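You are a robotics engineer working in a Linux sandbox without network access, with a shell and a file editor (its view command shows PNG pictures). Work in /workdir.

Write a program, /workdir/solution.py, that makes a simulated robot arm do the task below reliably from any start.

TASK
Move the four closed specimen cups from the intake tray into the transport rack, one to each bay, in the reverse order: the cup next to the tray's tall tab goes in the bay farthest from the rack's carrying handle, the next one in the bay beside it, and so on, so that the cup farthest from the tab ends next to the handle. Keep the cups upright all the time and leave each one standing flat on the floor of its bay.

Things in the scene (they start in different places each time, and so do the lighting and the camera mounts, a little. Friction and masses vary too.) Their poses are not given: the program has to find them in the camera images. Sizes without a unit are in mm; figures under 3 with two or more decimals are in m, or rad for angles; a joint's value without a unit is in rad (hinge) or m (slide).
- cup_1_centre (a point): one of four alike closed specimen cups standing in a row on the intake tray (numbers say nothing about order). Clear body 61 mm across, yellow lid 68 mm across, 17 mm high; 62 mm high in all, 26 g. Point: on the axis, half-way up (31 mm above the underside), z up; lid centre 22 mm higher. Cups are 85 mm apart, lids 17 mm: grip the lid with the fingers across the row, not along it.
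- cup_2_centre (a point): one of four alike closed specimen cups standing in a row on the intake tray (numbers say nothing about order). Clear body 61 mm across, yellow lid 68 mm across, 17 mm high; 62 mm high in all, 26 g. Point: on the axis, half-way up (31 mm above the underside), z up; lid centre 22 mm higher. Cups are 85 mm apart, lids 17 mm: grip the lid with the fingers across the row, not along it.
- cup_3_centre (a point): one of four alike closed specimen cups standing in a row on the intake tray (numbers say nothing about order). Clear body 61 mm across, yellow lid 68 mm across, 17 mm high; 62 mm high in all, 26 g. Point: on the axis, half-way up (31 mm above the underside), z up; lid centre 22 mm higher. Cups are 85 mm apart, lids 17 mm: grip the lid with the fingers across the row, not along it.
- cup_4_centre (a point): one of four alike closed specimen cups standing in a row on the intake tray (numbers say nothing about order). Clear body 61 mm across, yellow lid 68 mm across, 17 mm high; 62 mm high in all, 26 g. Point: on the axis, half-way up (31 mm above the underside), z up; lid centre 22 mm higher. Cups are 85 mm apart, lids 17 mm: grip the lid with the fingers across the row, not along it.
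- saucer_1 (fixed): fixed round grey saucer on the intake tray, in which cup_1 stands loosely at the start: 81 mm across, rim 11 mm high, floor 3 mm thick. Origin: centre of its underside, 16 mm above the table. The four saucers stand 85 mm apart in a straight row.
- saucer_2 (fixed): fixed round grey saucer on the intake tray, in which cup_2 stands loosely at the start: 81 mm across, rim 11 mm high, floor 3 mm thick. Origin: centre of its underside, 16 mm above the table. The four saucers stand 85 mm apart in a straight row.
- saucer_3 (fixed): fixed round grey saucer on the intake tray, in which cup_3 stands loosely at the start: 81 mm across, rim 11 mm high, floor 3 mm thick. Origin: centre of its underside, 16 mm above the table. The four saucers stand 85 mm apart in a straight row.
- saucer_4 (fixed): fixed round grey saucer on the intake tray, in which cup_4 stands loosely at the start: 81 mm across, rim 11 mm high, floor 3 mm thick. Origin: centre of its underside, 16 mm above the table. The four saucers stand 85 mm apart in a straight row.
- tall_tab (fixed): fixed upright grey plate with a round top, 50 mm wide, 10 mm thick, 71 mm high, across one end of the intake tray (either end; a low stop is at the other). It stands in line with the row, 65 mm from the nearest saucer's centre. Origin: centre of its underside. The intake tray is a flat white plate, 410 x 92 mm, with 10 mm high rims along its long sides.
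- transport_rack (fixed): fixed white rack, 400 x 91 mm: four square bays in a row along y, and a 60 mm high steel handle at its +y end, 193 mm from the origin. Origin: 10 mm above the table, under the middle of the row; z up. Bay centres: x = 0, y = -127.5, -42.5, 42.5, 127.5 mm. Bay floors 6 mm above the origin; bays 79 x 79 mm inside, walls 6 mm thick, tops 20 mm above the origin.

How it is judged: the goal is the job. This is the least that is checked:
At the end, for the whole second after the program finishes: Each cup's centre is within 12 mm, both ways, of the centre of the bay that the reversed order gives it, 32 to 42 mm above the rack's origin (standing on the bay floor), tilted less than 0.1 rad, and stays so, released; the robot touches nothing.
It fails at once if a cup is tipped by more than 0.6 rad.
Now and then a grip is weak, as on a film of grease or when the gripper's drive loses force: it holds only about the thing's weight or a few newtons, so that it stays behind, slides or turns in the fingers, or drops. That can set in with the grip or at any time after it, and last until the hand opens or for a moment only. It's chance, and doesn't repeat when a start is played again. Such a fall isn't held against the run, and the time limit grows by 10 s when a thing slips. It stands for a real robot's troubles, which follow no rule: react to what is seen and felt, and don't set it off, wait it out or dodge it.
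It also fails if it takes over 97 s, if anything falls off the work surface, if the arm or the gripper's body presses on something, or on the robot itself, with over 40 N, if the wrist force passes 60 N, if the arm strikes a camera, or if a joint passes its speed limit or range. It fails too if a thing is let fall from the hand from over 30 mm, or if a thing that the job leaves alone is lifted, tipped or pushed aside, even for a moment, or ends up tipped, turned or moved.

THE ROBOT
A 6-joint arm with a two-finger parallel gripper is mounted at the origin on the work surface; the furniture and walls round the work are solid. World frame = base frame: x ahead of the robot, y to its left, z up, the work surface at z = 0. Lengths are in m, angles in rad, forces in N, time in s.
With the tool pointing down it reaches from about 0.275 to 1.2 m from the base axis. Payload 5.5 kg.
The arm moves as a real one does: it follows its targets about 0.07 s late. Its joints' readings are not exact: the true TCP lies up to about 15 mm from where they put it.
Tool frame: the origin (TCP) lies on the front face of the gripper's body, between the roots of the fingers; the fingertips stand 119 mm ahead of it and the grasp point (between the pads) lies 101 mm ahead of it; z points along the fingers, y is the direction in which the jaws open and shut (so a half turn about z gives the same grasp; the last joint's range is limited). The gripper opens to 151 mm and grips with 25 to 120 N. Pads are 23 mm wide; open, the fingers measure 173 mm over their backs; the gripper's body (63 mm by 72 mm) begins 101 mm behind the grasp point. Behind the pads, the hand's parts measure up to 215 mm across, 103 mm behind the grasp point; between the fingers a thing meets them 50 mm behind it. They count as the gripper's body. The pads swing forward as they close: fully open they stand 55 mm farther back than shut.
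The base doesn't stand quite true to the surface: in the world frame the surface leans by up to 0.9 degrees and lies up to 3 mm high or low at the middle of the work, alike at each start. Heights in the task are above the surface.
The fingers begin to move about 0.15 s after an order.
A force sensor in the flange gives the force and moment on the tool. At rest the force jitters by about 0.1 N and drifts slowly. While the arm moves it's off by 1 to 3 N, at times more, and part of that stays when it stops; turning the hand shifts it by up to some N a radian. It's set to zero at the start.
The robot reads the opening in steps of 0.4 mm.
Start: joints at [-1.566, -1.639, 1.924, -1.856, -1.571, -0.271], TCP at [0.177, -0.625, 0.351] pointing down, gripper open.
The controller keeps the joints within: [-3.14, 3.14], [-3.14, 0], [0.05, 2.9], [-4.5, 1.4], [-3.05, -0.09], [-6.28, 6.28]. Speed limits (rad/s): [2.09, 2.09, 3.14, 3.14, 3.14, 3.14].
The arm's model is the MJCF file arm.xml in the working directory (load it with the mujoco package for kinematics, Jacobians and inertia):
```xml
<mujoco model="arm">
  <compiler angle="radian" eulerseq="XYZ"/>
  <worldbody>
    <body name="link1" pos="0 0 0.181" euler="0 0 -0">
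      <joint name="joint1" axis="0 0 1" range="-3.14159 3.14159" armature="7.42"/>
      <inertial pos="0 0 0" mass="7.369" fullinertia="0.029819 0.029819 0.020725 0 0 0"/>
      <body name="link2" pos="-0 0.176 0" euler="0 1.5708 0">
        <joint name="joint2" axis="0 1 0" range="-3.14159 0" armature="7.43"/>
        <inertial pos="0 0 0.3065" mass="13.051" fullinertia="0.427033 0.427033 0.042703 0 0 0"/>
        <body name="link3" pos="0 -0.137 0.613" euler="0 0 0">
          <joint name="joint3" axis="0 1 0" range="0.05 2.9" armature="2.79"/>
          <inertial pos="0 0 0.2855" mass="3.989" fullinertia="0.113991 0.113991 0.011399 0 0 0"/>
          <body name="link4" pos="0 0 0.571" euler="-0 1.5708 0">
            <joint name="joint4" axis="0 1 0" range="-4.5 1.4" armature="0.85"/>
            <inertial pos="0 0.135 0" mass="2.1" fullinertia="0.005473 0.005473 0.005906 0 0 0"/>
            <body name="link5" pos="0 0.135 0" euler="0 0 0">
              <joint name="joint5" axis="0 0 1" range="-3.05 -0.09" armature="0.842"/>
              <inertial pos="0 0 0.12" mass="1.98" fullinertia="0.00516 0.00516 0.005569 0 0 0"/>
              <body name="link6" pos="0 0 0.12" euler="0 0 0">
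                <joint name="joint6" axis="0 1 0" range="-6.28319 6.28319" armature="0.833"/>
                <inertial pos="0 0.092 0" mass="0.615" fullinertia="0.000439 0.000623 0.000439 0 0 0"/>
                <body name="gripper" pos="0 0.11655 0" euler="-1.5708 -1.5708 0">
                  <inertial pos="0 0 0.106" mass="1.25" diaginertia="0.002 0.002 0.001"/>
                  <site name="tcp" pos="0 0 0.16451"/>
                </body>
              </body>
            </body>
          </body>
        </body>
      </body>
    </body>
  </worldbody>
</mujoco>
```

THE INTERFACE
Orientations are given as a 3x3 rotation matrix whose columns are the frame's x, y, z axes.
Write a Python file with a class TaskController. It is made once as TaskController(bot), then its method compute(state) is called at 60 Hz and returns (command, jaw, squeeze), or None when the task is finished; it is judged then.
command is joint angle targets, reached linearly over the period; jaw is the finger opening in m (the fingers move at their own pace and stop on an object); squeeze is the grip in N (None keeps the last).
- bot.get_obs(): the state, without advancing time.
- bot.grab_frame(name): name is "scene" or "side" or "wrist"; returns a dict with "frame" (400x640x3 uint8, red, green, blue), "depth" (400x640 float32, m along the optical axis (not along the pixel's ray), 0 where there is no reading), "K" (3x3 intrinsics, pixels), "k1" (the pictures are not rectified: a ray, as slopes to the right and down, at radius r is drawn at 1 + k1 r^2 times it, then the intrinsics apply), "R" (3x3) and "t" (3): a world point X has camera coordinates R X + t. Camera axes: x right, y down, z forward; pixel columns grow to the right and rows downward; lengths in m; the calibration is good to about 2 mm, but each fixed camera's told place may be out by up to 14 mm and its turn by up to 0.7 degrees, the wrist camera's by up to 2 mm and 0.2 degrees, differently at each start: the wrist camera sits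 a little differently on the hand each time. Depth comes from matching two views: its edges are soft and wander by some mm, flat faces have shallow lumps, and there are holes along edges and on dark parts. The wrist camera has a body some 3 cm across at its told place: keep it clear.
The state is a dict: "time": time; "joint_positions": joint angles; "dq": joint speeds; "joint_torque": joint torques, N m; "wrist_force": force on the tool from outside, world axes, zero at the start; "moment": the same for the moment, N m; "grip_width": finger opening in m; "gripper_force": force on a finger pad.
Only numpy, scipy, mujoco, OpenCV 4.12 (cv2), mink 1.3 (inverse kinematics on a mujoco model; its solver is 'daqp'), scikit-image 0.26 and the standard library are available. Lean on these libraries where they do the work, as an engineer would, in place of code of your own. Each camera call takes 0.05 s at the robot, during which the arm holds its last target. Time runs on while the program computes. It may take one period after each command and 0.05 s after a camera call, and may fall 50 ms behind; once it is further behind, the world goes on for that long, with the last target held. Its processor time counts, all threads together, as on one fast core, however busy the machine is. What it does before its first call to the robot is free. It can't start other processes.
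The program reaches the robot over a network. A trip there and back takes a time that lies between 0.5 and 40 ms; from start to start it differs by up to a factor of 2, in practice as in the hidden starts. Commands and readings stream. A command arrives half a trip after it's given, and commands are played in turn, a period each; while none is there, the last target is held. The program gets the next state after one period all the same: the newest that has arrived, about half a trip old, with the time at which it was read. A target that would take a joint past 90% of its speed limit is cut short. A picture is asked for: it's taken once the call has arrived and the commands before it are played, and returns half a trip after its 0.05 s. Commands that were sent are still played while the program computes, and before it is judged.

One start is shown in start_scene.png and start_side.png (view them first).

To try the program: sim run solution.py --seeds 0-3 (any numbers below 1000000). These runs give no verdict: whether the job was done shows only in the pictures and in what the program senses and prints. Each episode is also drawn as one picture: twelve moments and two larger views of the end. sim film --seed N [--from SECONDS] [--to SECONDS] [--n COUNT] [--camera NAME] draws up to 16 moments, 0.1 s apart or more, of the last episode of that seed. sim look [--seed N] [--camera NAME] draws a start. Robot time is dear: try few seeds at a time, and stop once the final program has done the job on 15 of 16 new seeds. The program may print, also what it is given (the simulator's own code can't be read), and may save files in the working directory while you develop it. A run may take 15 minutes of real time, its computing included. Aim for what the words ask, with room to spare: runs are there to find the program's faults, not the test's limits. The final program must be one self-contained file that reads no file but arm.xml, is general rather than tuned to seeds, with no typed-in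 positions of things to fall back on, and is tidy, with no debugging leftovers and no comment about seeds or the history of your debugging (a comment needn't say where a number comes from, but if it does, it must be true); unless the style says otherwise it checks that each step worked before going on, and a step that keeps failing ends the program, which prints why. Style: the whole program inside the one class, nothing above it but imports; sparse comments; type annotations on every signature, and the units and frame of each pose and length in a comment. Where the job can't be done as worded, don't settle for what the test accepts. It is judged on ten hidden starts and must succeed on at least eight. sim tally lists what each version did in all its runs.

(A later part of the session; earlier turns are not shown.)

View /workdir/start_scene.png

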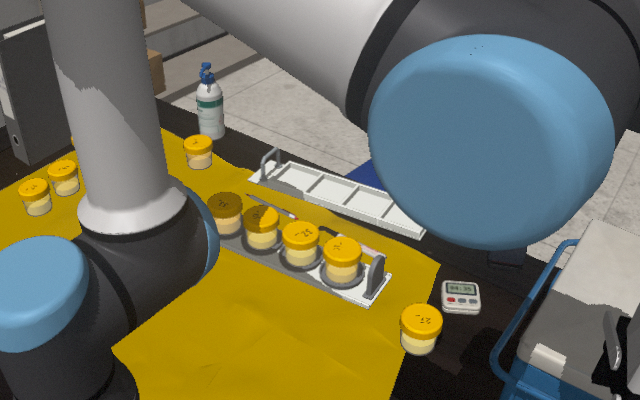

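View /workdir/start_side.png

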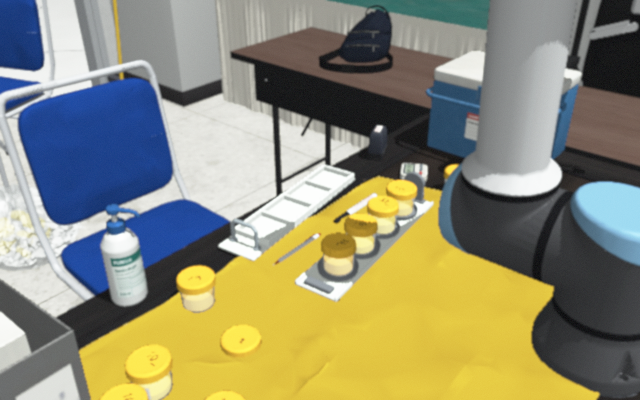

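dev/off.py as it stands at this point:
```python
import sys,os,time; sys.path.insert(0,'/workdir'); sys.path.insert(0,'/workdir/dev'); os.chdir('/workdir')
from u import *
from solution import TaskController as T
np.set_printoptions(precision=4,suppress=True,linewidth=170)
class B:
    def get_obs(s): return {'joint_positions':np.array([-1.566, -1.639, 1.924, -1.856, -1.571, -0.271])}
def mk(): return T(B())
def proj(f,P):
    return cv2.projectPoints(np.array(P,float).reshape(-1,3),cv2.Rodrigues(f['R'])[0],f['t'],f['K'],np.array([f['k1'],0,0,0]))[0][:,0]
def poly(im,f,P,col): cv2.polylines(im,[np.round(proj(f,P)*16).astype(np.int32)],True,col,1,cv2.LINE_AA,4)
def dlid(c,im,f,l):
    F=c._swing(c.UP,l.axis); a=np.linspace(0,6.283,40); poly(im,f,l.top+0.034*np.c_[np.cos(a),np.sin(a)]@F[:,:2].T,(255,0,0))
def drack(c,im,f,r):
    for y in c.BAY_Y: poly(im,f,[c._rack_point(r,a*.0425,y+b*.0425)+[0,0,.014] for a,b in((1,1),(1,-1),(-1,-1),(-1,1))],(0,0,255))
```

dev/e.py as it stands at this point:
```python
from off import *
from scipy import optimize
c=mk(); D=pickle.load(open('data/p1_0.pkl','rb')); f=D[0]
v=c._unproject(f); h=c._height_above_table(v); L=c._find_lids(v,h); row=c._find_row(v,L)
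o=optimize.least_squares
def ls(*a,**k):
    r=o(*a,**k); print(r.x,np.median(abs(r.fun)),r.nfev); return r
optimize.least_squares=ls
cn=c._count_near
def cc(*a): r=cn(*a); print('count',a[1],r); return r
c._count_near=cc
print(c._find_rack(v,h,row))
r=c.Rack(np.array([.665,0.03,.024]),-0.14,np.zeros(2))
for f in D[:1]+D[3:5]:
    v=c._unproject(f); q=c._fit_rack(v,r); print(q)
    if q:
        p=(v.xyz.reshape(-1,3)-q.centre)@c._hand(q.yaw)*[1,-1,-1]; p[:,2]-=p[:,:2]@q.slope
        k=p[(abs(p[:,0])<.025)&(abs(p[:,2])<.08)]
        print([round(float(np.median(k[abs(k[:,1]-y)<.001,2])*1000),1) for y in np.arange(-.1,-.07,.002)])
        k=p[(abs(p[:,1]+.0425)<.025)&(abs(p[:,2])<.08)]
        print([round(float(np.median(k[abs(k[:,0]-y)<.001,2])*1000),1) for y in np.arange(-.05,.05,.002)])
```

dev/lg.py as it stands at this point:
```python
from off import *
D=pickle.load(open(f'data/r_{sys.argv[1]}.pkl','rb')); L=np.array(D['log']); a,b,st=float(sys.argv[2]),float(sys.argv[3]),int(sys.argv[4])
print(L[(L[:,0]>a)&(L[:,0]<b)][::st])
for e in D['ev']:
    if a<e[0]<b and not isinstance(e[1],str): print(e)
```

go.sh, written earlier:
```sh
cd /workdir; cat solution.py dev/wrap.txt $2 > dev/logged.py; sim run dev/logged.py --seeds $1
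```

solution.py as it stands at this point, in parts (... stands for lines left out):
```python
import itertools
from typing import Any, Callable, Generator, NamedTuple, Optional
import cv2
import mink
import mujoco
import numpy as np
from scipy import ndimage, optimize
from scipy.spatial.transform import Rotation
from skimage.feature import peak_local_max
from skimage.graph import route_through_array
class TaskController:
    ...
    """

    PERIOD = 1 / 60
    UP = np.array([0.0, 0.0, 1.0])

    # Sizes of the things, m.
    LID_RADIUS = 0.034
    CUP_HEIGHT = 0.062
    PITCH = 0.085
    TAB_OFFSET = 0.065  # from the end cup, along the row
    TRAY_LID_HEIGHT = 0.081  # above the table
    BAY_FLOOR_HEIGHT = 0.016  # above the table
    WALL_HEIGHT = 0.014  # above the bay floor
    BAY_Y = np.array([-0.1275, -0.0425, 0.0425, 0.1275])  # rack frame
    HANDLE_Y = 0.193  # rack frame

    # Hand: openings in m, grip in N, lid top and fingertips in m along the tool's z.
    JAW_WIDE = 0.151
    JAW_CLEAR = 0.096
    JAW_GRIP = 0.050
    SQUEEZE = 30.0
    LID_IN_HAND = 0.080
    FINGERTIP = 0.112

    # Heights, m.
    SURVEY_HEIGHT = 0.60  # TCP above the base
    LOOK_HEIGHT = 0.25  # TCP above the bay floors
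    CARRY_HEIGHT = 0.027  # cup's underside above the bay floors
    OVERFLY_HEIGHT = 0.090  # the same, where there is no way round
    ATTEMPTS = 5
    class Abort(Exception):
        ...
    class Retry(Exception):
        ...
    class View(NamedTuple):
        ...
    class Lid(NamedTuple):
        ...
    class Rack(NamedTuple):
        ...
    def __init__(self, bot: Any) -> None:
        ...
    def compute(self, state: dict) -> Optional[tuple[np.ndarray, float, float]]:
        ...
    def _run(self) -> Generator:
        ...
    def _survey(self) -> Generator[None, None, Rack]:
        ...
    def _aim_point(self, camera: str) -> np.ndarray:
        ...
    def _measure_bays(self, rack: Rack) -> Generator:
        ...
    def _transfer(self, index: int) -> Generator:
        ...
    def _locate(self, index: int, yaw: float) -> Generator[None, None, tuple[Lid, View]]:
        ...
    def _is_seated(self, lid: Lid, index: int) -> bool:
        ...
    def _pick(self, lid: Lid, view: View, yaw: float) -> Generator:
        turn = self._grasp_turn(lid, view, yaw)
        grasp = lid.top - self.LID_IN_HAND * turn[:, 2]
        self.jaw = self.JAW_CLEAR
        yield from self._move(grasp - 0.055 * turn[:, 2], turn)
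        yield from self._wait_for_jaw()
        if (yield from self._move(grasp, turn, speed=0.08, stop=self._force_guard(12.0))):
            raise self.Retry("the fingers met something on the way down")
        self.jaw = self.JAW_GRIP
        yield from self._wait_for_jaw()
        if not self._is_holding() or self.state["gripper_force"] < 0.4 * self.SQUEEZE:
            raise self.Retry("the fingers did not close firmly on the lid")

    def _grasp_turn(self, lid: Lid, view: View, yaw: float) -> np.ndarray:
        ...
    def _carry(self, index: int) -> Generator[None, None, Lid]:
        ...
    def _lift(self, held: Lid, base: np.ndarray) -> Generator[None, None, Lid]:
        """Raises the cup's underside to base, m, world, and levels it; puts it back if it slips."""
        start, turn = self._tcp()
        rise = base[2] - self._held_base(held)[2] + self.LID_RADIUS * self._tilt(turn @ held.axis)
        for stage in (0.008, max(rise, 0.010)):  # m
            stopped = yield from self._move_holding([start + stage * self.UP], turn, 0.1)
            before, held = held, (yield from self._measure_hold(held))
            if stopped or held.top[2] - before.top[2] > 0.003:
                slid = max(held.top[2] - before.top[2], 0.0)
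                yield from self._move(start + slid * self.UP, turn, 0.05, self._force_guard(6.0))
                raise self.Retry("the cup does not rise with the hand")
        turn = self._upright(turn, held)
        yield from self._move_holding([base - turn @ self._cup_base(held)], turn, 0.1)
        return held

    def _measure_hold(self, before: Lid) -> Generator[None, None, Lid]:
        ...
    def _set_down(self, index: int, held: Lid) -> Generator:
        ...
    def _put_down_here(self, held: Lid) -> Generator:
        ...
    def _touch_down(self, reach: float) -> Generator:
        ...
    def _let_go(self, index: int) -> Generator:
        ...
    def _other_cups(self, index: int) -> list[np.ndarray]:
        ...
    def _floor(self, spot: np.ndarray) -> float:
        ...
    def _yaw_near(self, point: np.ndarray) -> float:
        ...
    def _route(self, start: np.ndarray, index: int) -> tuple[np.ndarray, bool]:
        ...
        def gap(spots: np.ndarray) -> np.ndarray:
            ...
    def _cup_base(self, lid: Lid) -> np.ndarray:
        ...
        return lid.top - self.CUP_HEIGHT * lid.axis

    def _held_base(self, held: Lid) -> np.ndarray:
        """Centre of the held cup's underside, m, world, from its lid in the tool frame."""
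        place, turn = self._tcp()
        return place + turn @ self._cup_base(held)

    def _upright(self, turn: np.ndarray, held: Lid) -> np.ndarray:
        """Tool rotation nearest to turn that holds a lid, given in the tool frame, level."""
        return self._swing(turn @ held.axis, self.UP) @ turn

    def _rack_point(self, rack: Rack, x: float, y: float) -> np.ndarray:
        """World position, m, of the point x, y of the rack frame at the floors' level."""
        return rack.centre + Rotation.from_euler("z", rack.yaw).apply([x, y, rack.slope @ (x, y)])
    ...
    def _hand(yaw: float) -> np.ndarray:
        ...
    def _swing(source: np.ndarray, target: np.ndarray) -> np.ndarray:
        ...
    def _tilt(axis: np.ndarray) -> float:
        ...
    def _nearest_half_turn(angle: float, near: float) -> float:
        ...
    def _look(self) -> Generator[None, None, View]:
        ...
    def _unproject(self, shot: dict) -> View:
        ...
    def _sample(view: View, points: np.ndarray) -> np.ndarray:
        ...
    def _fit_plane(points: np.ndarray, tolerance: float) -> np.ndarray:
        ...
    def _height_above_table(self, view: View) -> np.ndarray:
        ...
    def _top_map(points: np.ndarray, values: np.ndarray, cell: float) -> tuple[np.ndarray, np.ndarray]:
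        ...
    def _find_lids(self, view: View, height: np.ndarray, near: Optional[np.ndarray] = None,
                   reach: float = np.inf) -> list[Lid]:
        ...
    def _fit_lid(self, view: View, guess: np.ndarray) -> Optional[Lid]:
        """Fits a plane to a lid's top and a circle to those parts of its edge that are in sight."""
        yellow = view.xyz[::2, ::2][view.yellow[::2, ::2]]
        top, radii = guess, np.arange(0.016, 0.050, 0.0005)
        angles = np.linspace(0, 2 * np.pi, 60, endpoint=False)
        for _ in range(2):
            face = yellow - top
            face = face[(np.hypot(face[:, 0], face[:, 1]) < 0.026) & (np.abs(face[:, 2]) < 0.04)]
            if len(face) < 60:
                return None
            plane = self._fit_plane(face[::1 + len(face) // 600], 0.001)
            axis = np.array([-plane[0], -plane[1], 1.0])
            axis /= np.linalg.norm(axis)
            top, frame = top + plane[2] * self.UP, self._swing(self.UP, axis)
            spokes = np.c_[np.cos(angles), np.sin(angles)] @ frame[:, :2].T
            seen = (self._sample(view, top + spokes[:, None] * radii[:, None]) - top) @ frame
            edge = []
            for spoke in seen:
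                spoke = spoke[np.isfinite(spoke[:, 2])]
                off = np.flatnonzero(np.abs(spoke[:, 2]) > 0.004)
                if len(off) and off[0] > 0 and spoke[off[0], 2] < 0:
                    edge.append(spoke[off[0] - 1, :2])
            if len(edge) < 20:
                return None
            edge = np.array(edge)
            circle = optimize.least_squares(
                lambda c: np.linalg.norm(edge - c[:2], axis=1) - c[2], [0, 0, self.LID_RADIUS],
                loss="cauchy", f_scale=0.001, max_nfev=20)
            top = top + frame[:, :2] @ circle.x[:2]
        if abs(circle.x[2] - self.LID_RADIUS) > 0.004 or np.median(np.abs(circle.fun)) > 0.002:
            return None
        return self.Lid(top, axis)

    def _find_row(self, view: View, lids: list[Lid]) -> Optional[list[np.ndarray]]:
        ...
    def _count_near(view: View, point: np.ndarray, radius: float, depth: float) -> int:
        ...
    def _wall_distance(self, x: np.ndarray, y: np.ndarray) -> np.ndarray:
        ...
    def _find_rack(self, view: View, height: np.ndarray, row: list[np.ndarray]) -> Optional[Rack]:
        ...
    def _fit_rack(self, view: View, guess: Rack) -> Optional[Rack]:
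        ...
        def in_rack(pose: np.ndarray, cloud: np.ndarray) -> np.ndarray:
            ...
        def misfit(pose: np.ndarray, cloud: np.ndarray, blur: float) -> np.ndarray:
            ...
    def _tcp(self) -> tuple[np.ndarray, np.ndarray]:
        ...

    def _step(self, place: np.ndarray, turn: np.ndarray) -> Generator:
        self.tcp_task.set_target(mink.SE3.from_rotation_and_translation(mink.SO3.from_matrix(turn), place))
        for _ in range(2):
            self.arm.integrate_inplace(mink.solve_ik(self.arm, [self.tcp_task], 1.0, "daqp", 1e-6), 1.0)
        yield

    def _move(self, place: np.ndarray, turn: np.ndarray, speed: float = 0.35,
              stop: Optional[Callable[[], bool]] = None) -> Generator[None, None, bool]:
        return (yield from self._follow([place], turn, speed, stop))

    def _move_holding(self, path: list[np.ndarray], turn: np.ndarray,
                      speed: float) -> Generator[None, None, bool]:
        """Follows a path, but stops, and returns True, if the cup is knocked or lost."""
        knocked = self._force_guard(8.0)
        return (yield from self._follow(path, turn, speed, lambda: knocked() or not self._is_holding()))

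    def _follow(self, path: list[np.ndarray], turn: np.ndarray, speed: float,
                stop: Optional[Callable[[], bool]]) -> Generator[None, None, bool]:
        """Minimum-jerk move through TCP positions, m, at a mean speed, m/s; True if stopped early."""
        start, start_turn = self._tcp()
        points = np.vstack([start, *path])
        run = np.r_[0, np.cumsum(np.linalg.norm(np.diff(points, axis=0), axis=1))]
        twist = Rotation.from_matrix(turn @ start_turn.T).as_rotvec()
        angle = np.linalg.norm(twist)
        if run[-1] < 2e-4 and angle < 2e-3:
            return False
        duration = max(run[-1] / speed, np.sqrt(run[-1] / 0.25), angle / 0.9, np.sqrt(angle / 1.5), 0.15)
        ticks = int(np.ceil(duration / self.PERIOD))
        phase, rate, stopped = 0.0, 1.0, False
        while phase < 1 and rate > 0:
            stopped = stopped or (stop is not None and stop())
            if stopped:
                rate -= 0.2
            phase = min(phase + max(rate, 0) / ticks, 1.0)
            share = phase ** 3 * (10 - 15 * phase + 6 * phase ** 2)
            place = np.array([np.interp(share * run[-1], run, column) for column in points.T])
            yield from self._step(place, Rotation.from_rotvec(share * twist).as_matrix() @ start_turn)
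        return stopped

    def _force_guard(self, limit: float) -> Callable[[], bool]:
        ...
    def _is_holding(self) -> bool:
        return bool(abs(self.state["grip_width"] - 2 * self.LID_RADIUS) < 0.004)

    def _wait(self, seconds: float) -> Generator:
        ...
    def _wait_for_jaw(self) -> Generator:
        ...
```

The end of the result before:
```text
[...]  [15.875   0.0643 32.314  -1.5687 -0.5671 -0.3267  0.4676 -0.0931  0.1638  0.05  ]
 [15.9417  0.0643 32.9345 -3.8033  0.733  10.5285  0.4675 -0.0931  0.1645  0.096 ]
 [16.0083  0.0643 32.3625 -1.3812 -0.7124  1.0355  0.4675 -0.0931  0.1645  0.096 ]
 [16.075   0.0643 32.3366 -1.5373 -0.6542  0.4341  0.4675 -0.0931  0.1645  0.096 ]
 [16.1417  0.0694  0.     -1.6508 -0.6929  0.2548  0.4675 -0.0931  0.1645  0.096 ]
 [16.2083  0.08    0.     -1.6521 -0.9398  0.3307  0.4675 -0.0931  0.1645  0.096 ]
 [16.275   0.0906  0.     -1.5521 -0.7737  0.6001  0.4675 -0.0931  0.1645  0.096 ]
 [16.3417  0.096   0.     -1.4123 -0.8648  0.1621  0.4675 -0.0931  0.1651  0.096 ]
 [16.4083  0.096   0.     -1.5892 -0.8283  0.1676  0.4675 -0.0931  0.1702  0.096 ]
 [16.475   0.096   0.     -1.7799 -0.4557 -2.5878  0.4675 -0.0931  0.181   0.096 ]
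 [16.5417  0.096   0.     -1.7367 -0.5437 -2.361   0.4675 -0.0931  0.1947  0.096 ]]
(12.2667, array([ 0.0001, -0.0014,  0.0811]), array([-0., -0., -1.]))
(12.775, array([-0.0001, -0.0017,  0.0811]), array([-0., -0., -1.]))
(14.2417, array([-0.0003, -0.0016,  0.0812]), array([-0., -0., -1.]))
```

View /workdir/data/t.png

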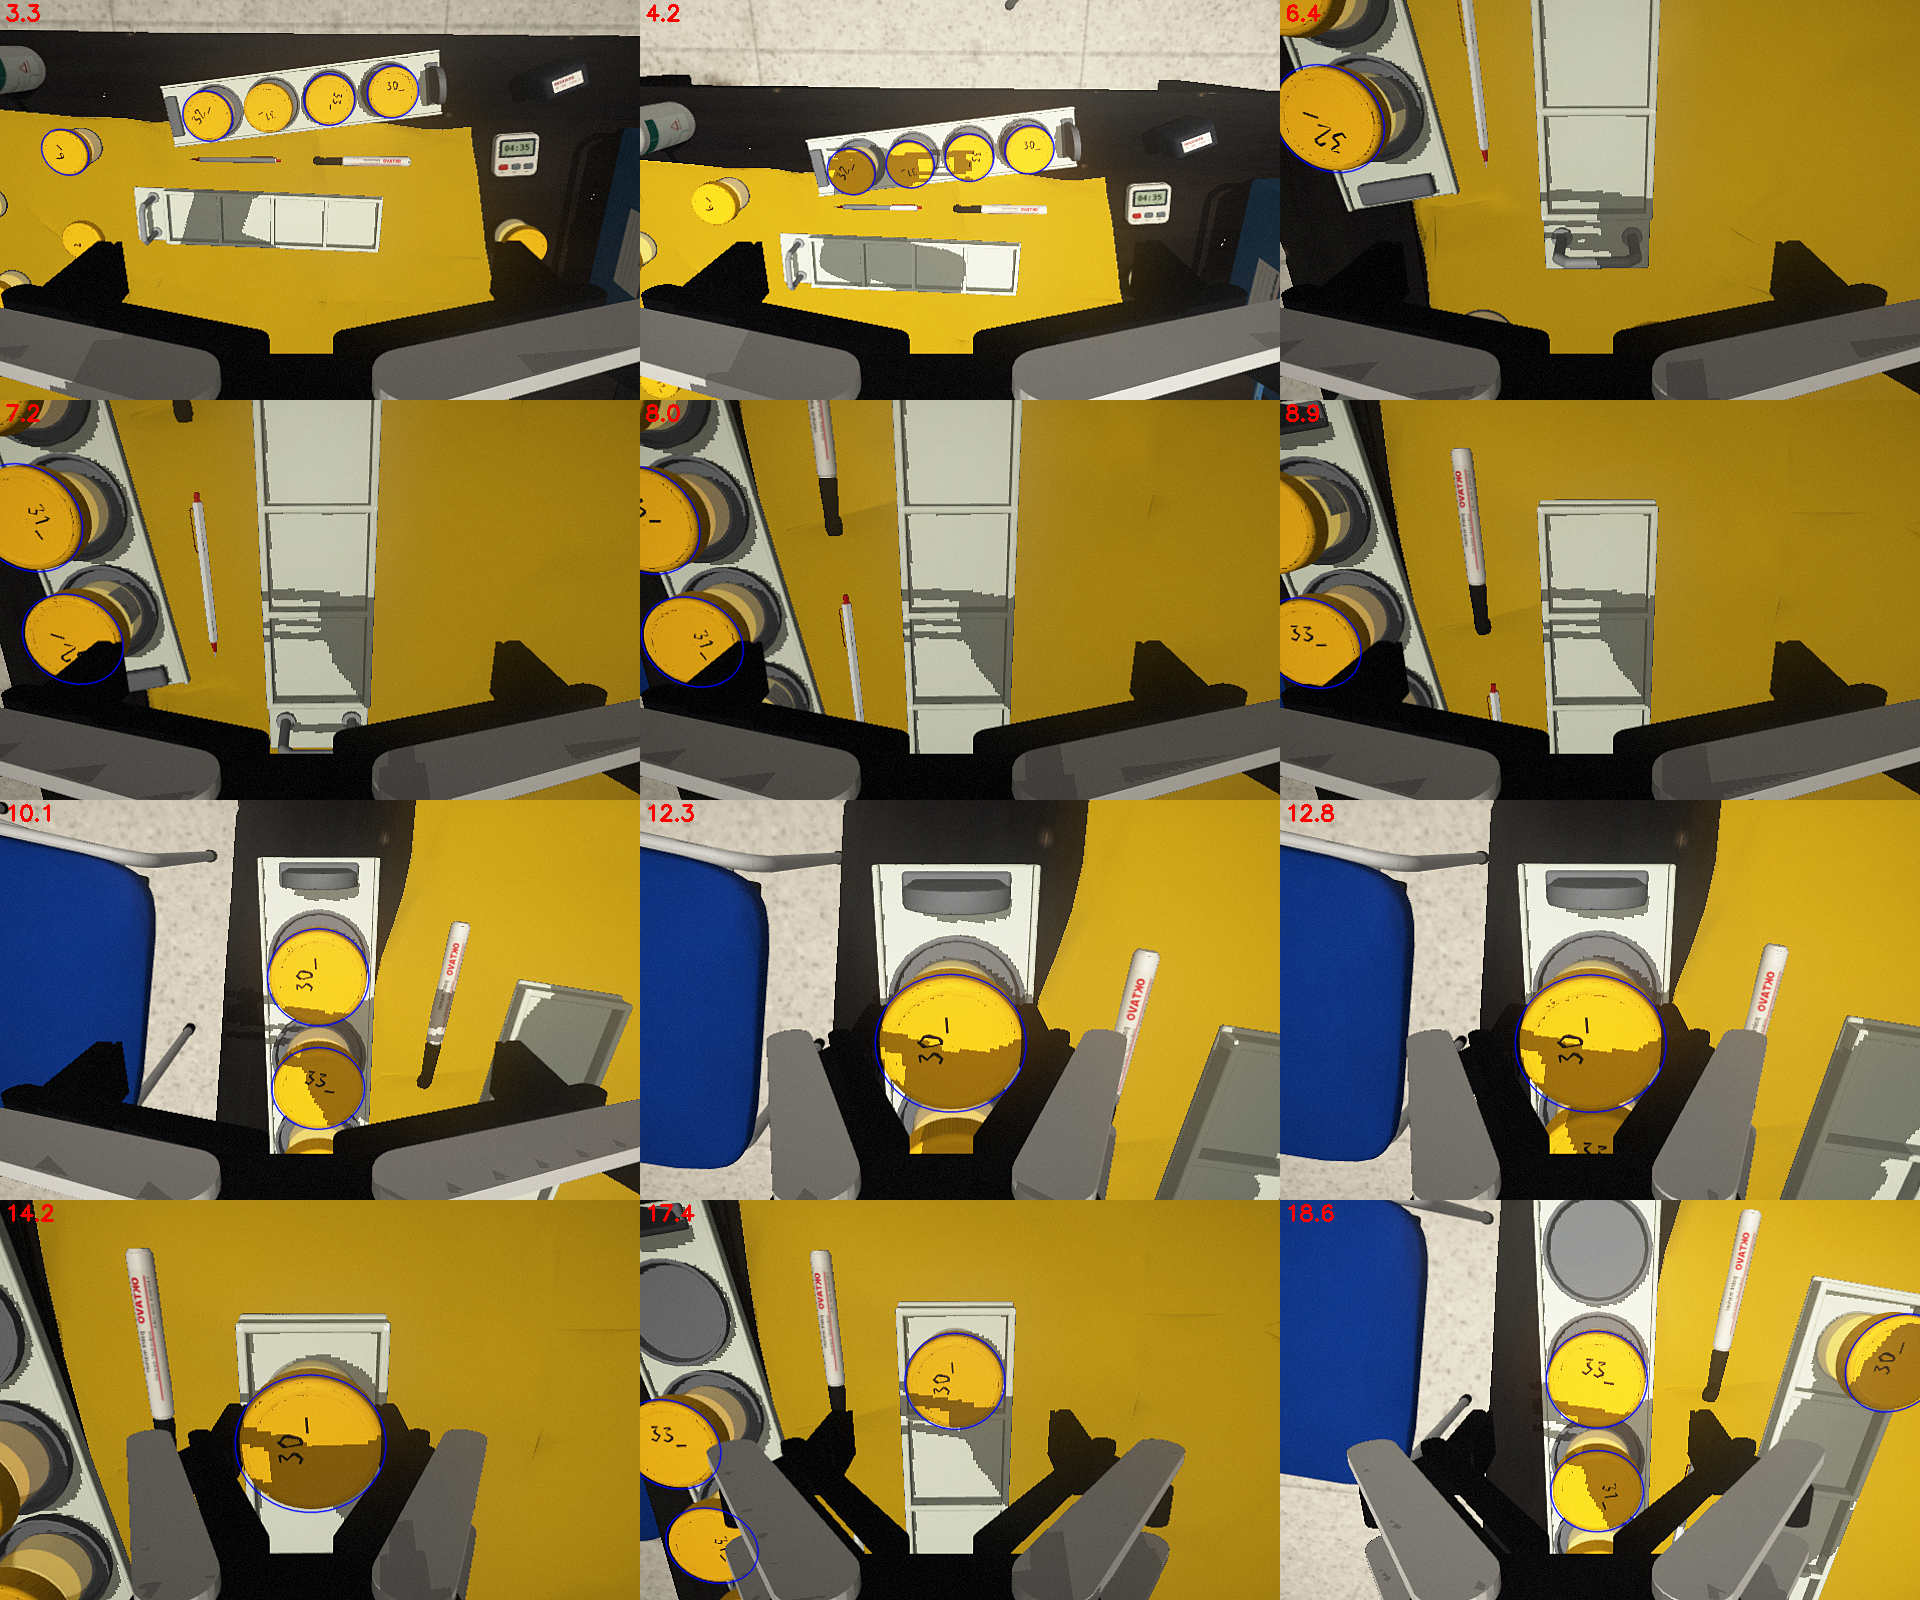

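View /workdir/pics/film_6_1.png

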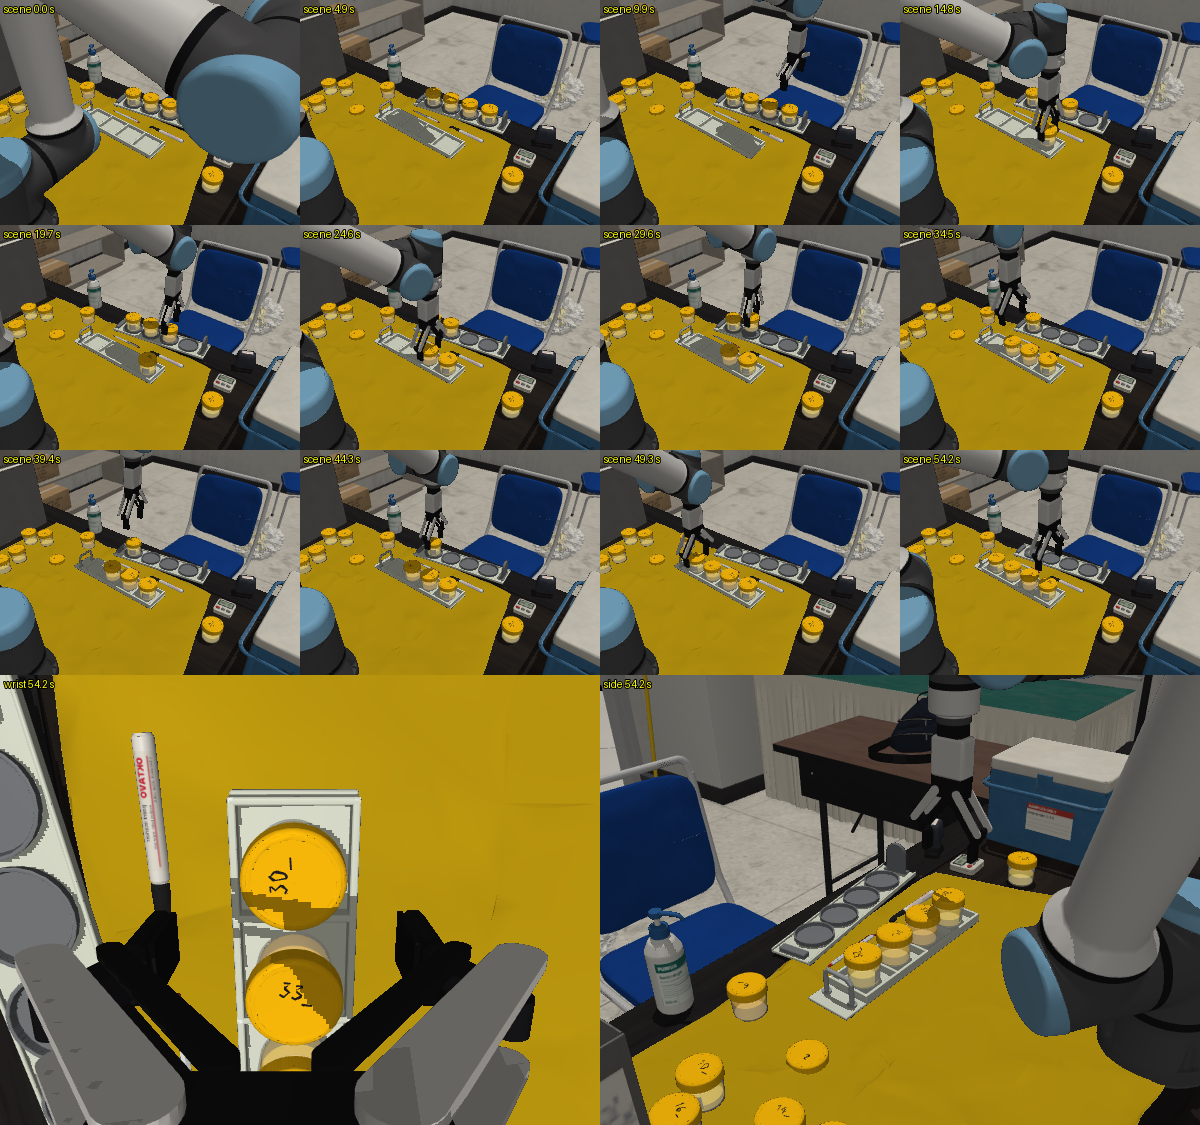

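```bash
cd /workdir/dev; cat > e.py <<'E'
from off import *
from scipy import optimize
o=optimize.least_squares; last=[]
def ls(*a,**k):
    r=o(*a,**k); last.append(r); return r
optimize.least_squares=ls
for n in sys.argv[1:]:
  D=pickle.load(open(f'data/r_{n}.pkl','rb'))
  for f in D['shots'][:9]:
    c=mk(); fl=c._fit_lid
    def g(v,gu):
        r=fl(v,gu); q=last[-1]; print('   ',gu,r is not None,q.x,len(q.fun),'%.4f'%np.median(abs(q.fun))); return r
    c._fit_lid=g
    print(n,f['time'],f['tcp'][0]); v=c._unproject(f); h=c._height_above_table(v); L=c._find_lids(v,h)
    if f['tcp'][0][2]>0.5:
        cn=c._count_near
        def cc(*a): r=cn(*a); print('count',a[1],r); return r
        c._count_near=cc
        row=c._find_row(v,L); print(row and c._find_rack(v,h,row))
E
python e.py 2609fa6e d44d94b9; python lg.py 2609fa6e 13.9 14.6 2
```

```text
2609fa6e 3.225 [ 0.6319 -0.0467  0.6   ]
    [0.492  0.1018 0.0859] True [ 0.0001 -0.0004  0.0307] 60 0.0008
    [ 0.456  -0.1502  0.0895] False [0.   0.   0.03] 60 0.0007
    [ 0.468  -0.0662  0.0877] True [-0.0001 -0.0001  0.0305] 60 0.0004
    [0.591  0.3358 0.0647] True [-0.      0.0003  0.0305] 60 0.0007
    [0.48   0.0178 0.0865] False [ 0.0005 -0.0002  0.0298] 60 0.0006
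None
2609fa6e 4.125 [ 0.7119 -0.0467  0.6   ]
    [ 0.4683 -0.065   0.0873] True [0.0002 0.0002 0.0306] 60 0.0006
    [0.4953 0.103  0.0843] True [-0.0001 -0.0003  0.0303] 60 0.0008
    [0.5913 0.337  0.0638] True [ 0.0003 -0.0004  0.0305] 59 0.0008
    [ 0.4563 -0.149   0.0885] True [ 0.     -0.0003  0.03  ] 59 0.0007
    [0.4833 0.019  0.0857] False [-0.     -0.      0.0295] 60 0.0007
None
2609fa6e 5.2083 [ 0.5419 -0.0467  0.6   ]
    [0.493  0.1009 0.0864] True [ 0.0006 -0.0003  0.0302] 60 0.0005
    [0.478  0.0199 0.0874] True [0.0004 0.0001 0.0307] 60 0.0006
    [ 0.409  -0.3491  0.0744] True [ 0.0003 -0.0003  0.0307] 60 0.0009
    [ 0.466  -0.0671  0.0886] False [-0.     -0.0001  0.0297] 60 0.0006
    [0.592  0.3349 0.0657] True [-0.0005 -0.      0.0311] 60 0.0006
    [ 0.454  -0.1511  0.09  ] True [-0.     -0.      0.0305] 60 0.0008
None
2609fa6e 6.35 [0.6319 0.1033 0.6   ]
    [0.4812 0.0207 0.0868] True [-0.0002 -0.0001  0.0307] 60 0.0006
    [0.4932 0.1047 0.086 ] True [-0.0001 -0.0002  0.0306] 60 0.0006
    [ 0.4692 -0.0633  0.0878] True [-0.0001  0.0001  0.03  ] 59 0.0005
    [0.5892 0.3387 0.0657] True [-0.0006  0.0003  0.0303] 59 0.0005
    [ 0.4092 -0.3453  0.0716] True [-0.0002 -0.0002  0.031 ] 59 0.0009
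    [0.4962 0.5067 0.0609] True [ 0.0002 -0.      0.0302] 60 0.0009
    [0.4632 0.5667 0.0596] True [-0.      0.0009  0.0306] 45 0.0005
    [ 0.4572 -0.1443  0.089 ] True [-0.0001 -0.0001  0.0303] 48 0.0007
count [0.5047 0.1683 0.0843] 208
count [ 0.447  -0.2088  0.0882] 0
count [0.6622 0.2257 0.0697] 223
count [ 0.685  -0.1596  0.0759] 0
Rack(centre=array([0.6736, 0.0331, 0.0248]), yaw=np.float64(0.05898174853298936), slope=array([ 0.0184, -0.016 ]))
2609fa6e 8.575 [0.6661 0.1603 0.2748]
    [0.4898 0.1079 0.0843] True [0.     0.0001 0.0315] 60 0.0004
2609fa6e 9.4083 [0.6717 0.0768 0.2734]
    [0.4905 0.1046 0.0838] True [ 0.0001 -0.0002  0.0318] 45 0.0005
    [0.4845 0.0206 0.0854] True [-0.0001  0.0001  0.0315] 41 0.0003
2609fa6e 10.2583 [ 0.6769 -0.009   0.2731]
    [0.4786 0.0218 0.0846] True [ 0.     -0.0002  0.0313] 52 0.0006
    [ 0.4726 -0.0652  0.0867] True [0.0002 0.0001 0.0314] 28 0.0003
2609fa6e 11.1 [ 0.6819 -0.0948  0.2726]
    [ 0.4719 -0.0671  0.0859] True [-0.0001 -0.      0.0317] 40 0.0004
2609fa6e 12.4083 [0.4948 0.104  0.27  ]
    [0.4918 0.1068 0.0861] True [0.     0.0004 0.0316] 60 0.0005
    [0.4828 0.0228 0.0876] True [-0.      0.0002  0.0313] 51 0.0003
d44d94b9 3.2833 [ 0.6434 -0.0394  0.6   ]
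    [0.6474 0.1157 0.0882] True [0.0001 0.0001 0.0305] 60 0.0004
    [ 0.6684 -0.0523  0.0911] True [ 0.0001 -0.0001  0.0301] 60 0.0005
    [ 0.6804 -0.1393  0.0931] True [-0.0002  0.0002  0.0302] 60 0.0005
    [0.6564 0.0347 0.0894] False [-0.0001 -0.0001  0.0294] 60 0.0006
    [0.5904 0.3317 0.0634] True [ 0.0002 -0.0002  0.0305] 60 0.0007
None
d44d94b9 4.15 [ 0.7234 -0.0394  0.6   ]
    [ 0.6671 -0.0529  0.0904] True [-0.0002  0.0001  0.0305] 60 0.0006
    [0.6581 0.0311 0.089 ] True [ 0.0003 -0.      0.0302] 59 0.0004
    [ 0.6791 -0.1369  0.092 ] True [-0.0002 -0.0003  0.0305] 60 0.0006
    [0.6461 0.1181 0.0872] True [ 0.0005 -0.0002  0.03  ] 60 0.0006
    [0.5921 0.3311 0.0629] True [-0.0001 -0.0003  0.03  ] 60 0.0008
    [0.2501 0.4901 0.0535] False [ 0.0051 -0.0015  0.0265] 33 0.0018
count [ 0.6898 -0.2001  0.0921] 297
count [0.6409 0.1794 0.085 ] 0
count [0.4805 0.2309 0.0648] 172
count [ 0.4663 -0.1549  0.0716] 0
Rack(centre=array([0.4734, 0.038 , 0.0202]), yaw=np.float64(-0.03680991922542632), slope=array([ 0.0178, -0.0176]))
d44d94b9 6.3583 [0.4781 0.1654 0.2702]
    [0.6479 0.1174 0.0891] True [-0.0002 -0.0002  0.0314] 52 0.0005
d44d94b9 7.1833 [0.476  0.0811 0.2714]
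    [0.6539 0.033  0.0903] True [ 0.0003 -0.0001  0.0316] 40 0.0003
    [0.6539 0.111  0.0886] True [ 0.0001 -0.0008  0.0319] 38 0.0006
d44d94b9 8.0333 [ 0.4729 -0.0054  0.2713]
    [0.6614 0.0245 0.0895] True [0.     0.0002 0.0314] 40 0.0005
    [ 0.6644 -0.0535  0.0915] True [-0.0003  0.0001  0.0318] 32 0.0002
d44d94b9 8.8833 [ 0.4694 -0.0916  0.2708]
    [ 0.665  -0.0554  0.0906] True [0.0002 0.0004 0.0317] 24 0.0004
d44d94b9 10.0583 [ 0.6815 -0.1357  0.2757]
    [ 0.6815 -0.1371  0.0908] True [ 0.0001 -0.0001  0.0315] 60 0.0005
    [ 0.6695 -0.0531  0.0886] True [ 0.0003 -0.      0.0316] 60 0.0007
d44d94b9 12.2667 [ 0.6812 -0.139   0.1776]
    [ 0.6836 -0.1369  0.0979] True [0.     0.     0.0319] 50 0.0003
d44d94b9 12.775 [ 0.6812 -0.139   0.1948]
    [ 0.6822 -0.1364  0.1149] True [ 0.0002 -0.0001  0.032 ] 48 0.0003
[[13.9083  0.096   0.      2.3273 -0.7161  0.5044  0.4927  0.1028  0.165   0.05  ]
 [13.9417  0.096   0.      1.9579 -0.7425  0.1846  0.4927  0.1028  0.165   0.05  ]
 [13.975   0.0953  0.      1.8327 -0.746   0.5159  0.4927  0.1028  0.165   0.05  ]
 [14.0083  0.0909  0.      2.1061 -0.5387  0.0855  0.4927  0.1028  0.165   0.05  ]
 [14.0417  0.0858  0.      2.2181 -0.3875 -0.0136  0.4927  0.1028  0.165   0.05  ]
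 [14.075   0.0804  0.      2.3532 -0.6423 -0.1409  0.4927  0.1028  0.165   0.05  ]
 [14.1083  0.0749  0.      2.2117 -0.5045  0.0744  0.4927  0.1028  0.165   0.05  ]
 [14.1417  0.0698  0.      2.3761 -0.6588 -0.4008  0.4927  0.1028  0.165   0.05  ]
 [14.175   0.0647 22.5384 -5.8215  0.0598 28.4887  0.4927  0.1028  0.165   0.05  ]
 [14.2083  0.0643 30.7247  0.5561 -0.5518  6.8091  0.4927  0.1028  0.165   0.05  ]
 [14.2417  0.0643 30.8872  0.9026 -0.562   7.2081  0.4927  0.1028  0.165   0.05  ]
 [14.275   0.0643 30.8845  0.7431 -0.6656  7.101   0.4927  0.1028  0.165   0.05  ]
 [14.3083  0.0643 30.8837  0.794  -0.7239  7.0184  0.4927  0.1028  0.1654  0.05  ]
 [14.3417  0.0643 30.8839  0.5083 -0.6989  6.9762  0.4927  0.1028  0.1671  0.05  ]
 [14.375   0.0643 30.9089  1.3527 -0.6558  5.6981  0.4927  0.1028  0.1697  0.05  ]
 [14.4083  0.0643 32.2719  2.732  -1.1248 -1.4536  0.4927  0.1028  0.1718  0.05  ]
 [14.4417  0.0643 32.2861  2.4632 -0.9003 -2.7991  0.4927  0.1028  0.1726  0.05  ]
 [14.475   0.0643 32.2859  2.4137 -1.0662 -1.0194  0.4927  0.1028  0.1727  0.05  ]
 [14.5083  0.0643 32.2829  2.5114 -0.8002  1.2416  0.4927  0.1028  0.1727  0.05  ]
 [14.5417  0.0643 32.2821  2.3891 -1.258   0.457   0.4927  0.1028  0.1727  0.05  ]
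 [14.575   0.0643 32.283   2.654  -1.2476  0.2761  0.4927  0.1028  0.1727  0.05  ]]
```

```bash
cd /workdir; head -9 dev/ed1.py > dev/edh.py; cat dev/edh.py > dev/ed2.py; cat >> dev/ed2.py <<'E'
rep("    CUP_HEIGHT = 0.062\n","    FACE_RADIUS = 0.031  # the lid's flat top, inside its bevel\n    CUP_HEIGHT = 0.062\n")
rep("[0, 0, self.LID_RADIUS],","[0, 0, self.FACE_RADIUS],")
rep("abs(circle.x[2] - self.LID_RADIUS)","abs(circle.x[2] - self.FACE_RADIUS)")
rep("    JAW_GRIP = 0.050\n","    JAW_GRIP = 0.050\n    JAW_ON_LID = 0.065  # as read with the pads pressed on a lid\n")
rep('abs(self.state["grip_width"] - 2 * self.LID_RADIUS) < 0.004','abs(self.state["grip_width"] - self.JAW_ON_LID) < 0.004')
rep("""        self.jaw = self.JAW_GRIP
""","""        # The pads swing down as they close, so they must meet the lid slowly.
        for self.jaw in np.linspace(0.076, 0.060, 28):
            yield
        self.jaw = self.JAW_GRIP
""")
rep("""turn: np.ndarray,
                      speed: float) -> Generator[None, None, bool]:""","""turn: np.ndarray, speed: float,
                      limit: float = 8.0) -> Generator[None, None, bool]:""")
rep("self._force_guard(8.0)","self._force_guard(limit)")
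rep("[start + stage * self.UP], turn, 0.1)","[start + stage * self.UP], turn, 0.1, 25.0)")
open('/workdir/solution.py','w').write(s)
E
python dev/ed2.py; sh dev/go.sh 2-9
```

```text
seed 2: ran (46.87 s, 0.44 s of it while the program computed)
  peaks (forces smoothed over 0.04 s; joint_speed as a share of its limit): {'wrist_N': 12.36, 'joint_speed': 0.62}
  printed:
    log 259045aa
    8.3 rack [0.6692 0.0128 0.023 ] -0.14 tab cup [ 0.4521 -0.1467  0.087 ] yaw -1.70 pitch [0.0864 0.0858 0.0858] strays 1
    15.4  touch 5.4 grip 32.7
    16.9 seated 0 [ 0.9 -0.1  0.4] tilt 0.026
    24.1  touch 5.5 grip 32.8
    25.6 seated 1 [ 0.6 -0.1  0.6] tilt 0.027
    32.8  touch 5.5 grip 32.9
    34.4 seated 2 [ 0.5 -0.2  0.4] tilt 0.028
    41.4  touch 5.5 grip 32.9
    42.9 seated 3 [ 0.6 -0.4  0.4] tilt 0.028
    43.7 seated 2 [ 0.9 -0.1  0.4] tilt 0.026
    44.6 seated 1 [0.7 0.1 0.5] tilt 0.025
    45.4 seated 0 [ 1.  -0.3  0.4] tilt 0.028
    Done: all four cups stand in their bays.
seed 3: ran (52.22 s, 0.42 s of it while the program computed)
  peaks (forces smoothed over 0.04 s; joint_speed as a share of its limit): {'wrist_N': 11.51, 'joint_speed': 0.59}
  printed:
    log 711dfd4c
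    8.3 rack [ 0.4637 -0.0273  0.0193] -0.11 tab cup [0.6585 0.116  0.0847] yaw -1.56 pitch [0.086  0.0862 0.0864] strays 1
    16.4  touch 4.7 grip 32.8
    17.9 seated 0 [-0.3  0.   0.1] tilt 0.025
    Cup 2 from the tab: the fingers did not close firmly on the lid; trying again.
    29.0  touch 4.8 grip 33.0
    30.5 seated 1 [-0.2  0.4  0.3] tilt 0.029
    37.5  touch 4.8 grip 33.0
    39.0 seated 2 [0.4 0.3 0.2] tilt 0.029
    46.7  touch 4.6 grip 32.7
    48.2 seated 3 [0.8 0.2 0.1] tilt 0.025
    49.0 seated 2 [0.5 0.5 0.3] tilt 0.028
    49.9 seated 1 [-0.1  0.5  0.3] tilt 0.029
    50.7 seated 0 [-0.3 -0.1  0.2] tilt 0.027
    Done: all four cups stand in their bays.
seed 4: ran (45.83 s, 0.39 s of it while the program computed)
  peaks (forces smoothed over 0.04 s; joint_speed as a share of its limit): {'wrist_N': 11.71, 'joint_speed': 0.61}
  printed:
    log cd9e6540
    8.2 rack [ 0.67   -0.0178  0.0203] -0.11 tab cup [ 0.4664 -0.1289  0.0835] yaw -1.70 pitch [0.086  0.0859 0.0858] strays 1
    15.1  touch 4.8 grip 32.8
    16.6 seated 0 [0.7 0.1 0.1] tilt 0.030
    23.6  touch 5.0 grip 32.9
    25.1 seated 1 [0.3 0.  0.3] tilt 0.029
    32.0  touch 4.9 grip 32.8
    33.6 seated 2 [ 0.4 -0.1  0.2] tilt 0.026
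    40.4  touch 4.9 grip 32.7
    41.9 seated 3 [ 1.  -0.   0.2] tilt 0.019
    42.7 seated 2 [ 0.5 -0.1  0.2] tilt 0.030
    43.5 seated 1 [ 0.4 -0.   0.2] tilt 0.036
    44.4 seated 0 [ 0.5 -0.1  0.2] tilt 0.028
    Done: all four cups stand in their bays.
seed 5: ran (52.02 s, 0.42 s of it while the program computed)
  peaks (forces smoothed over 0.04 s; joint_speed as a share of its limit): {'wrist_N': 11.67, 'joint_speed': 0.6}
  printed:
    log e679c70e
    8.4 rack [0.4806 0.0233 0.0172] -0.15 tab cup [0.6696 0.1104 0.0835] yaw -1.64 pitch [0.0863 0.0864 0.0863] strays 1
    16.1  touch 3.9 grip 33.7
    17.6 seated 0 [-0.3  3.1  0.4] tilt 0.033
    24.7  touch 5.1 grip 32.9
    26.3 seated 1 [ 0.1 -0.4  0.5] tilt 0.031
    33.4  touch 5.0 grip 32.8
    34.9 seated 2 [ 1.  -0.1  0.4] tilt 0.029
    Cup 4 from the tab: the fingers did not close firmly on the lid; trying again.
    46.5  touch 4.8 grip 32.9
    48.0 seated 3 [ 1.  -0.6  0.2] tilt 0.019
    48.9 seated 2 [1.1 0.  0.4] tilt 0.024
    49.7 seated 1 [ 0.1 -0.4  0.5] tilt 0.028
    50.5 seated 0 [0.  2.9 0.3] tilt 0.031
    Done: all four cups stand in their bays.
seed 6: ran (46.01 s, 0.29 s of it while the program computed)
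  peaks (forces smoothed over 0.04 s; joint_speed as a share of its limit): {'wrist_N': 11.38, 'joint_speed': 0.61}
  printed:
    log 1fcbeb2a
    8.2 rack [0.6771 0.006  0.0207] -0.06 tab cup [ 0.4681 -0.1439  0.0844] yaw -1.62 pitch [0.086  0.0859 0.0856] strays 1
    15.1  touch 4.3 grip 32.9
    16.6 seated 0 [ 0.7 -0.1 -0.1] tilt 0.030
    23.6  touch 4.3 grip 32.8
    25.1 seated 1 [ 0.4 -0.2  0.1] tilt 0.027
    30.6  HELD [-0.7  1.4 83.8] [-0.0209  0.1056 -0.9942] 0.063896 34.5
    32.2  touch 4.1 grip 34.9
    33.7 seated 2 [-0.7  1.3  0.1] tilt 0.027
    40.6  touch 4.3 grip 32.7
    42.1 seated 3 [ 0.3 -0.4 -0. ] tilt 0.028
    42.9 seated 2 [-1.1  1.5  0.1] tilt 0.032
    43.7 seated 1 [ 0.3 -0.2  0.1] tilt 0.031
    44.6 seated 0 [0.6 0.1 0. ] tilt 0.029
    Done: all four cups stand in their bays.
seed 7: ran (48.54 s, 0.35 s of it while the program computed)
  peaks (forces smoothed over 0.04 s; joint_speed as a share of its limit): {'wrist_N': 10.31, 'joint_speed': 0.63}
  printed:
    log 427e3282
    8.0 rack [0.476  0.0308 0.0214] 0.09 tab cup [0.6746 0.1533 0.0863] yaw -1.66 pitch [0.0862 0.0862 0.0862] strays 1
    16.2  touch 5.7 grip 32.7
    17.7 seated 0 [-0.4 -0.6  0.5] tilt 0.029
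    25.1  touch 5.7 grip 32.7
    26.6 seated 1 [-0.1 -0.3  0.6] tilt 0.031
    33.7  touch 5.7 grip 32.8
    35.2 seated 2 [ 0.3 -0.6  0.5] tilt 0.026
    43.1  touch 5.7 grip 32.8
    44.6 seated 3 [ 0.5 -0.1  0.5] tilt 0.026
    45.5 seated 2 [-0.2 -0.5  0.6] tilt 0.028
    46.3 seated 1 [-0.1 -0.3  0.7] tilt 0.025
    47.1 seated 0 [-0.3 -0.6  0.6] tilt 0.031
    Done: all four cups stand in their bays.
seed 8: ran (48.59 s, 0.23 s of it while the program computed)
  peaks (forces smoothed over 0.04 s; joint_speed as a share of its limit): {'wrist_N': 9.04, 'joint_speed': 0.61}
  printed:
    log c1477139
    8.1 rack [ 0.675  -0.017   0.0217] -0.05 tab cup [0.4616 0.1662 0.0787] yaw -1.50 pitch [0.086  0.086  0.0858] strays 1
    16.5  touch 4.8 grip 32.8
    18.0 seated 0 [0.2 0.3 0.3] tilt 0.021
    25.6  touch 4.8 grip 32.9
    27.1 seated 1 [0.2 0.6 0.3] tilt 0.023
    34.0  touch 4.8 grip 32.9
    35.6 seated 2 [0.6 0.6 0.3] tilt 0.027
    43.1  touch 4.7 grip 32.6
    44.6 seated 3 [0.6 0.3 0.2] tilt 0.025
    45.5 seated 2 [0.8 0.7 0.2] tilt 0.026
    46.3 seated 1 [0.5 0.3 0.3] tilt 0.028
    47.2 seated 0 [-0.   0.3  0.3] tilt 0.023
    Done: all four cups stand in their bays.
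seed 9: ran (50.78 s, 0.27 s of it while the program computed)
  peaks (forces smoothed over 0.04 s; joint_speed as a share of its limit): {'wrist_N': 12.46, 'joint_speed': 0.6}
  printed:
    log 21dbb365
    8.0 rack [ 0.4819 -0.0246  0.0207] 0.11 tab cup [ 0.6834 -0.0963  0.0908] yaw -1.50 pitch [0.086  0.086  0.0861] strays 1
    15.1  touch 5.2 grip 32.6
    16.6 seated 0 [ 0.2 -0.1  0.4] tilt 0.030
    23.8  touch 5.3 grip 32.8
    25.4 seated 1 [ 0.1 -0.   0.5] tilt 0.031
    32.5  touch 5.3 grip 32.8
    34.0 seated 2 [-0.  -0.1  0.4] tilt 0.028
    37.7  HELD [-2.1  0.6 84.7] [-0. -0. -1.] 0.064288 35.5
    Cup 4 from the tab: the cup does not rise with the hand; trying again.
    45.3  touch 5.3 grip 32.9
    46.8 seated 3 [-0.1  0.1  0.4] tilt 0.029
    47.7 seated 2 [ 0.3 -0.1  0.4] tilt 0.023
    48.5 seated 1 [ 0.6 -0.   0.5] tilt 0.026
    49.4 seated 0 [0.3 0.2 0.4] tilt 0.029
    Done: all four cups stand in their bays.
seed 2 drawn, picture: /workdir/pics/film_14_2.png
seed 3 drawn, picture: /workdir/pics/film_14_3.png
seed 4 drawn, picture: /workdir/pics/film_14_4.png
seed 5 drawn, picture: /workdir/pics/film_14_5.png
seed 6 drawn, picture: /workdir/pics/film_14_6.png
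seed 7 drawn, picture: /workdir/pics/film_14_7.png
seed 8 drawn, picture: /workdir/pics/film_14_8.png
seed 9 drawn, picture: /workdir/pics/film_14_9.png
8 run
```

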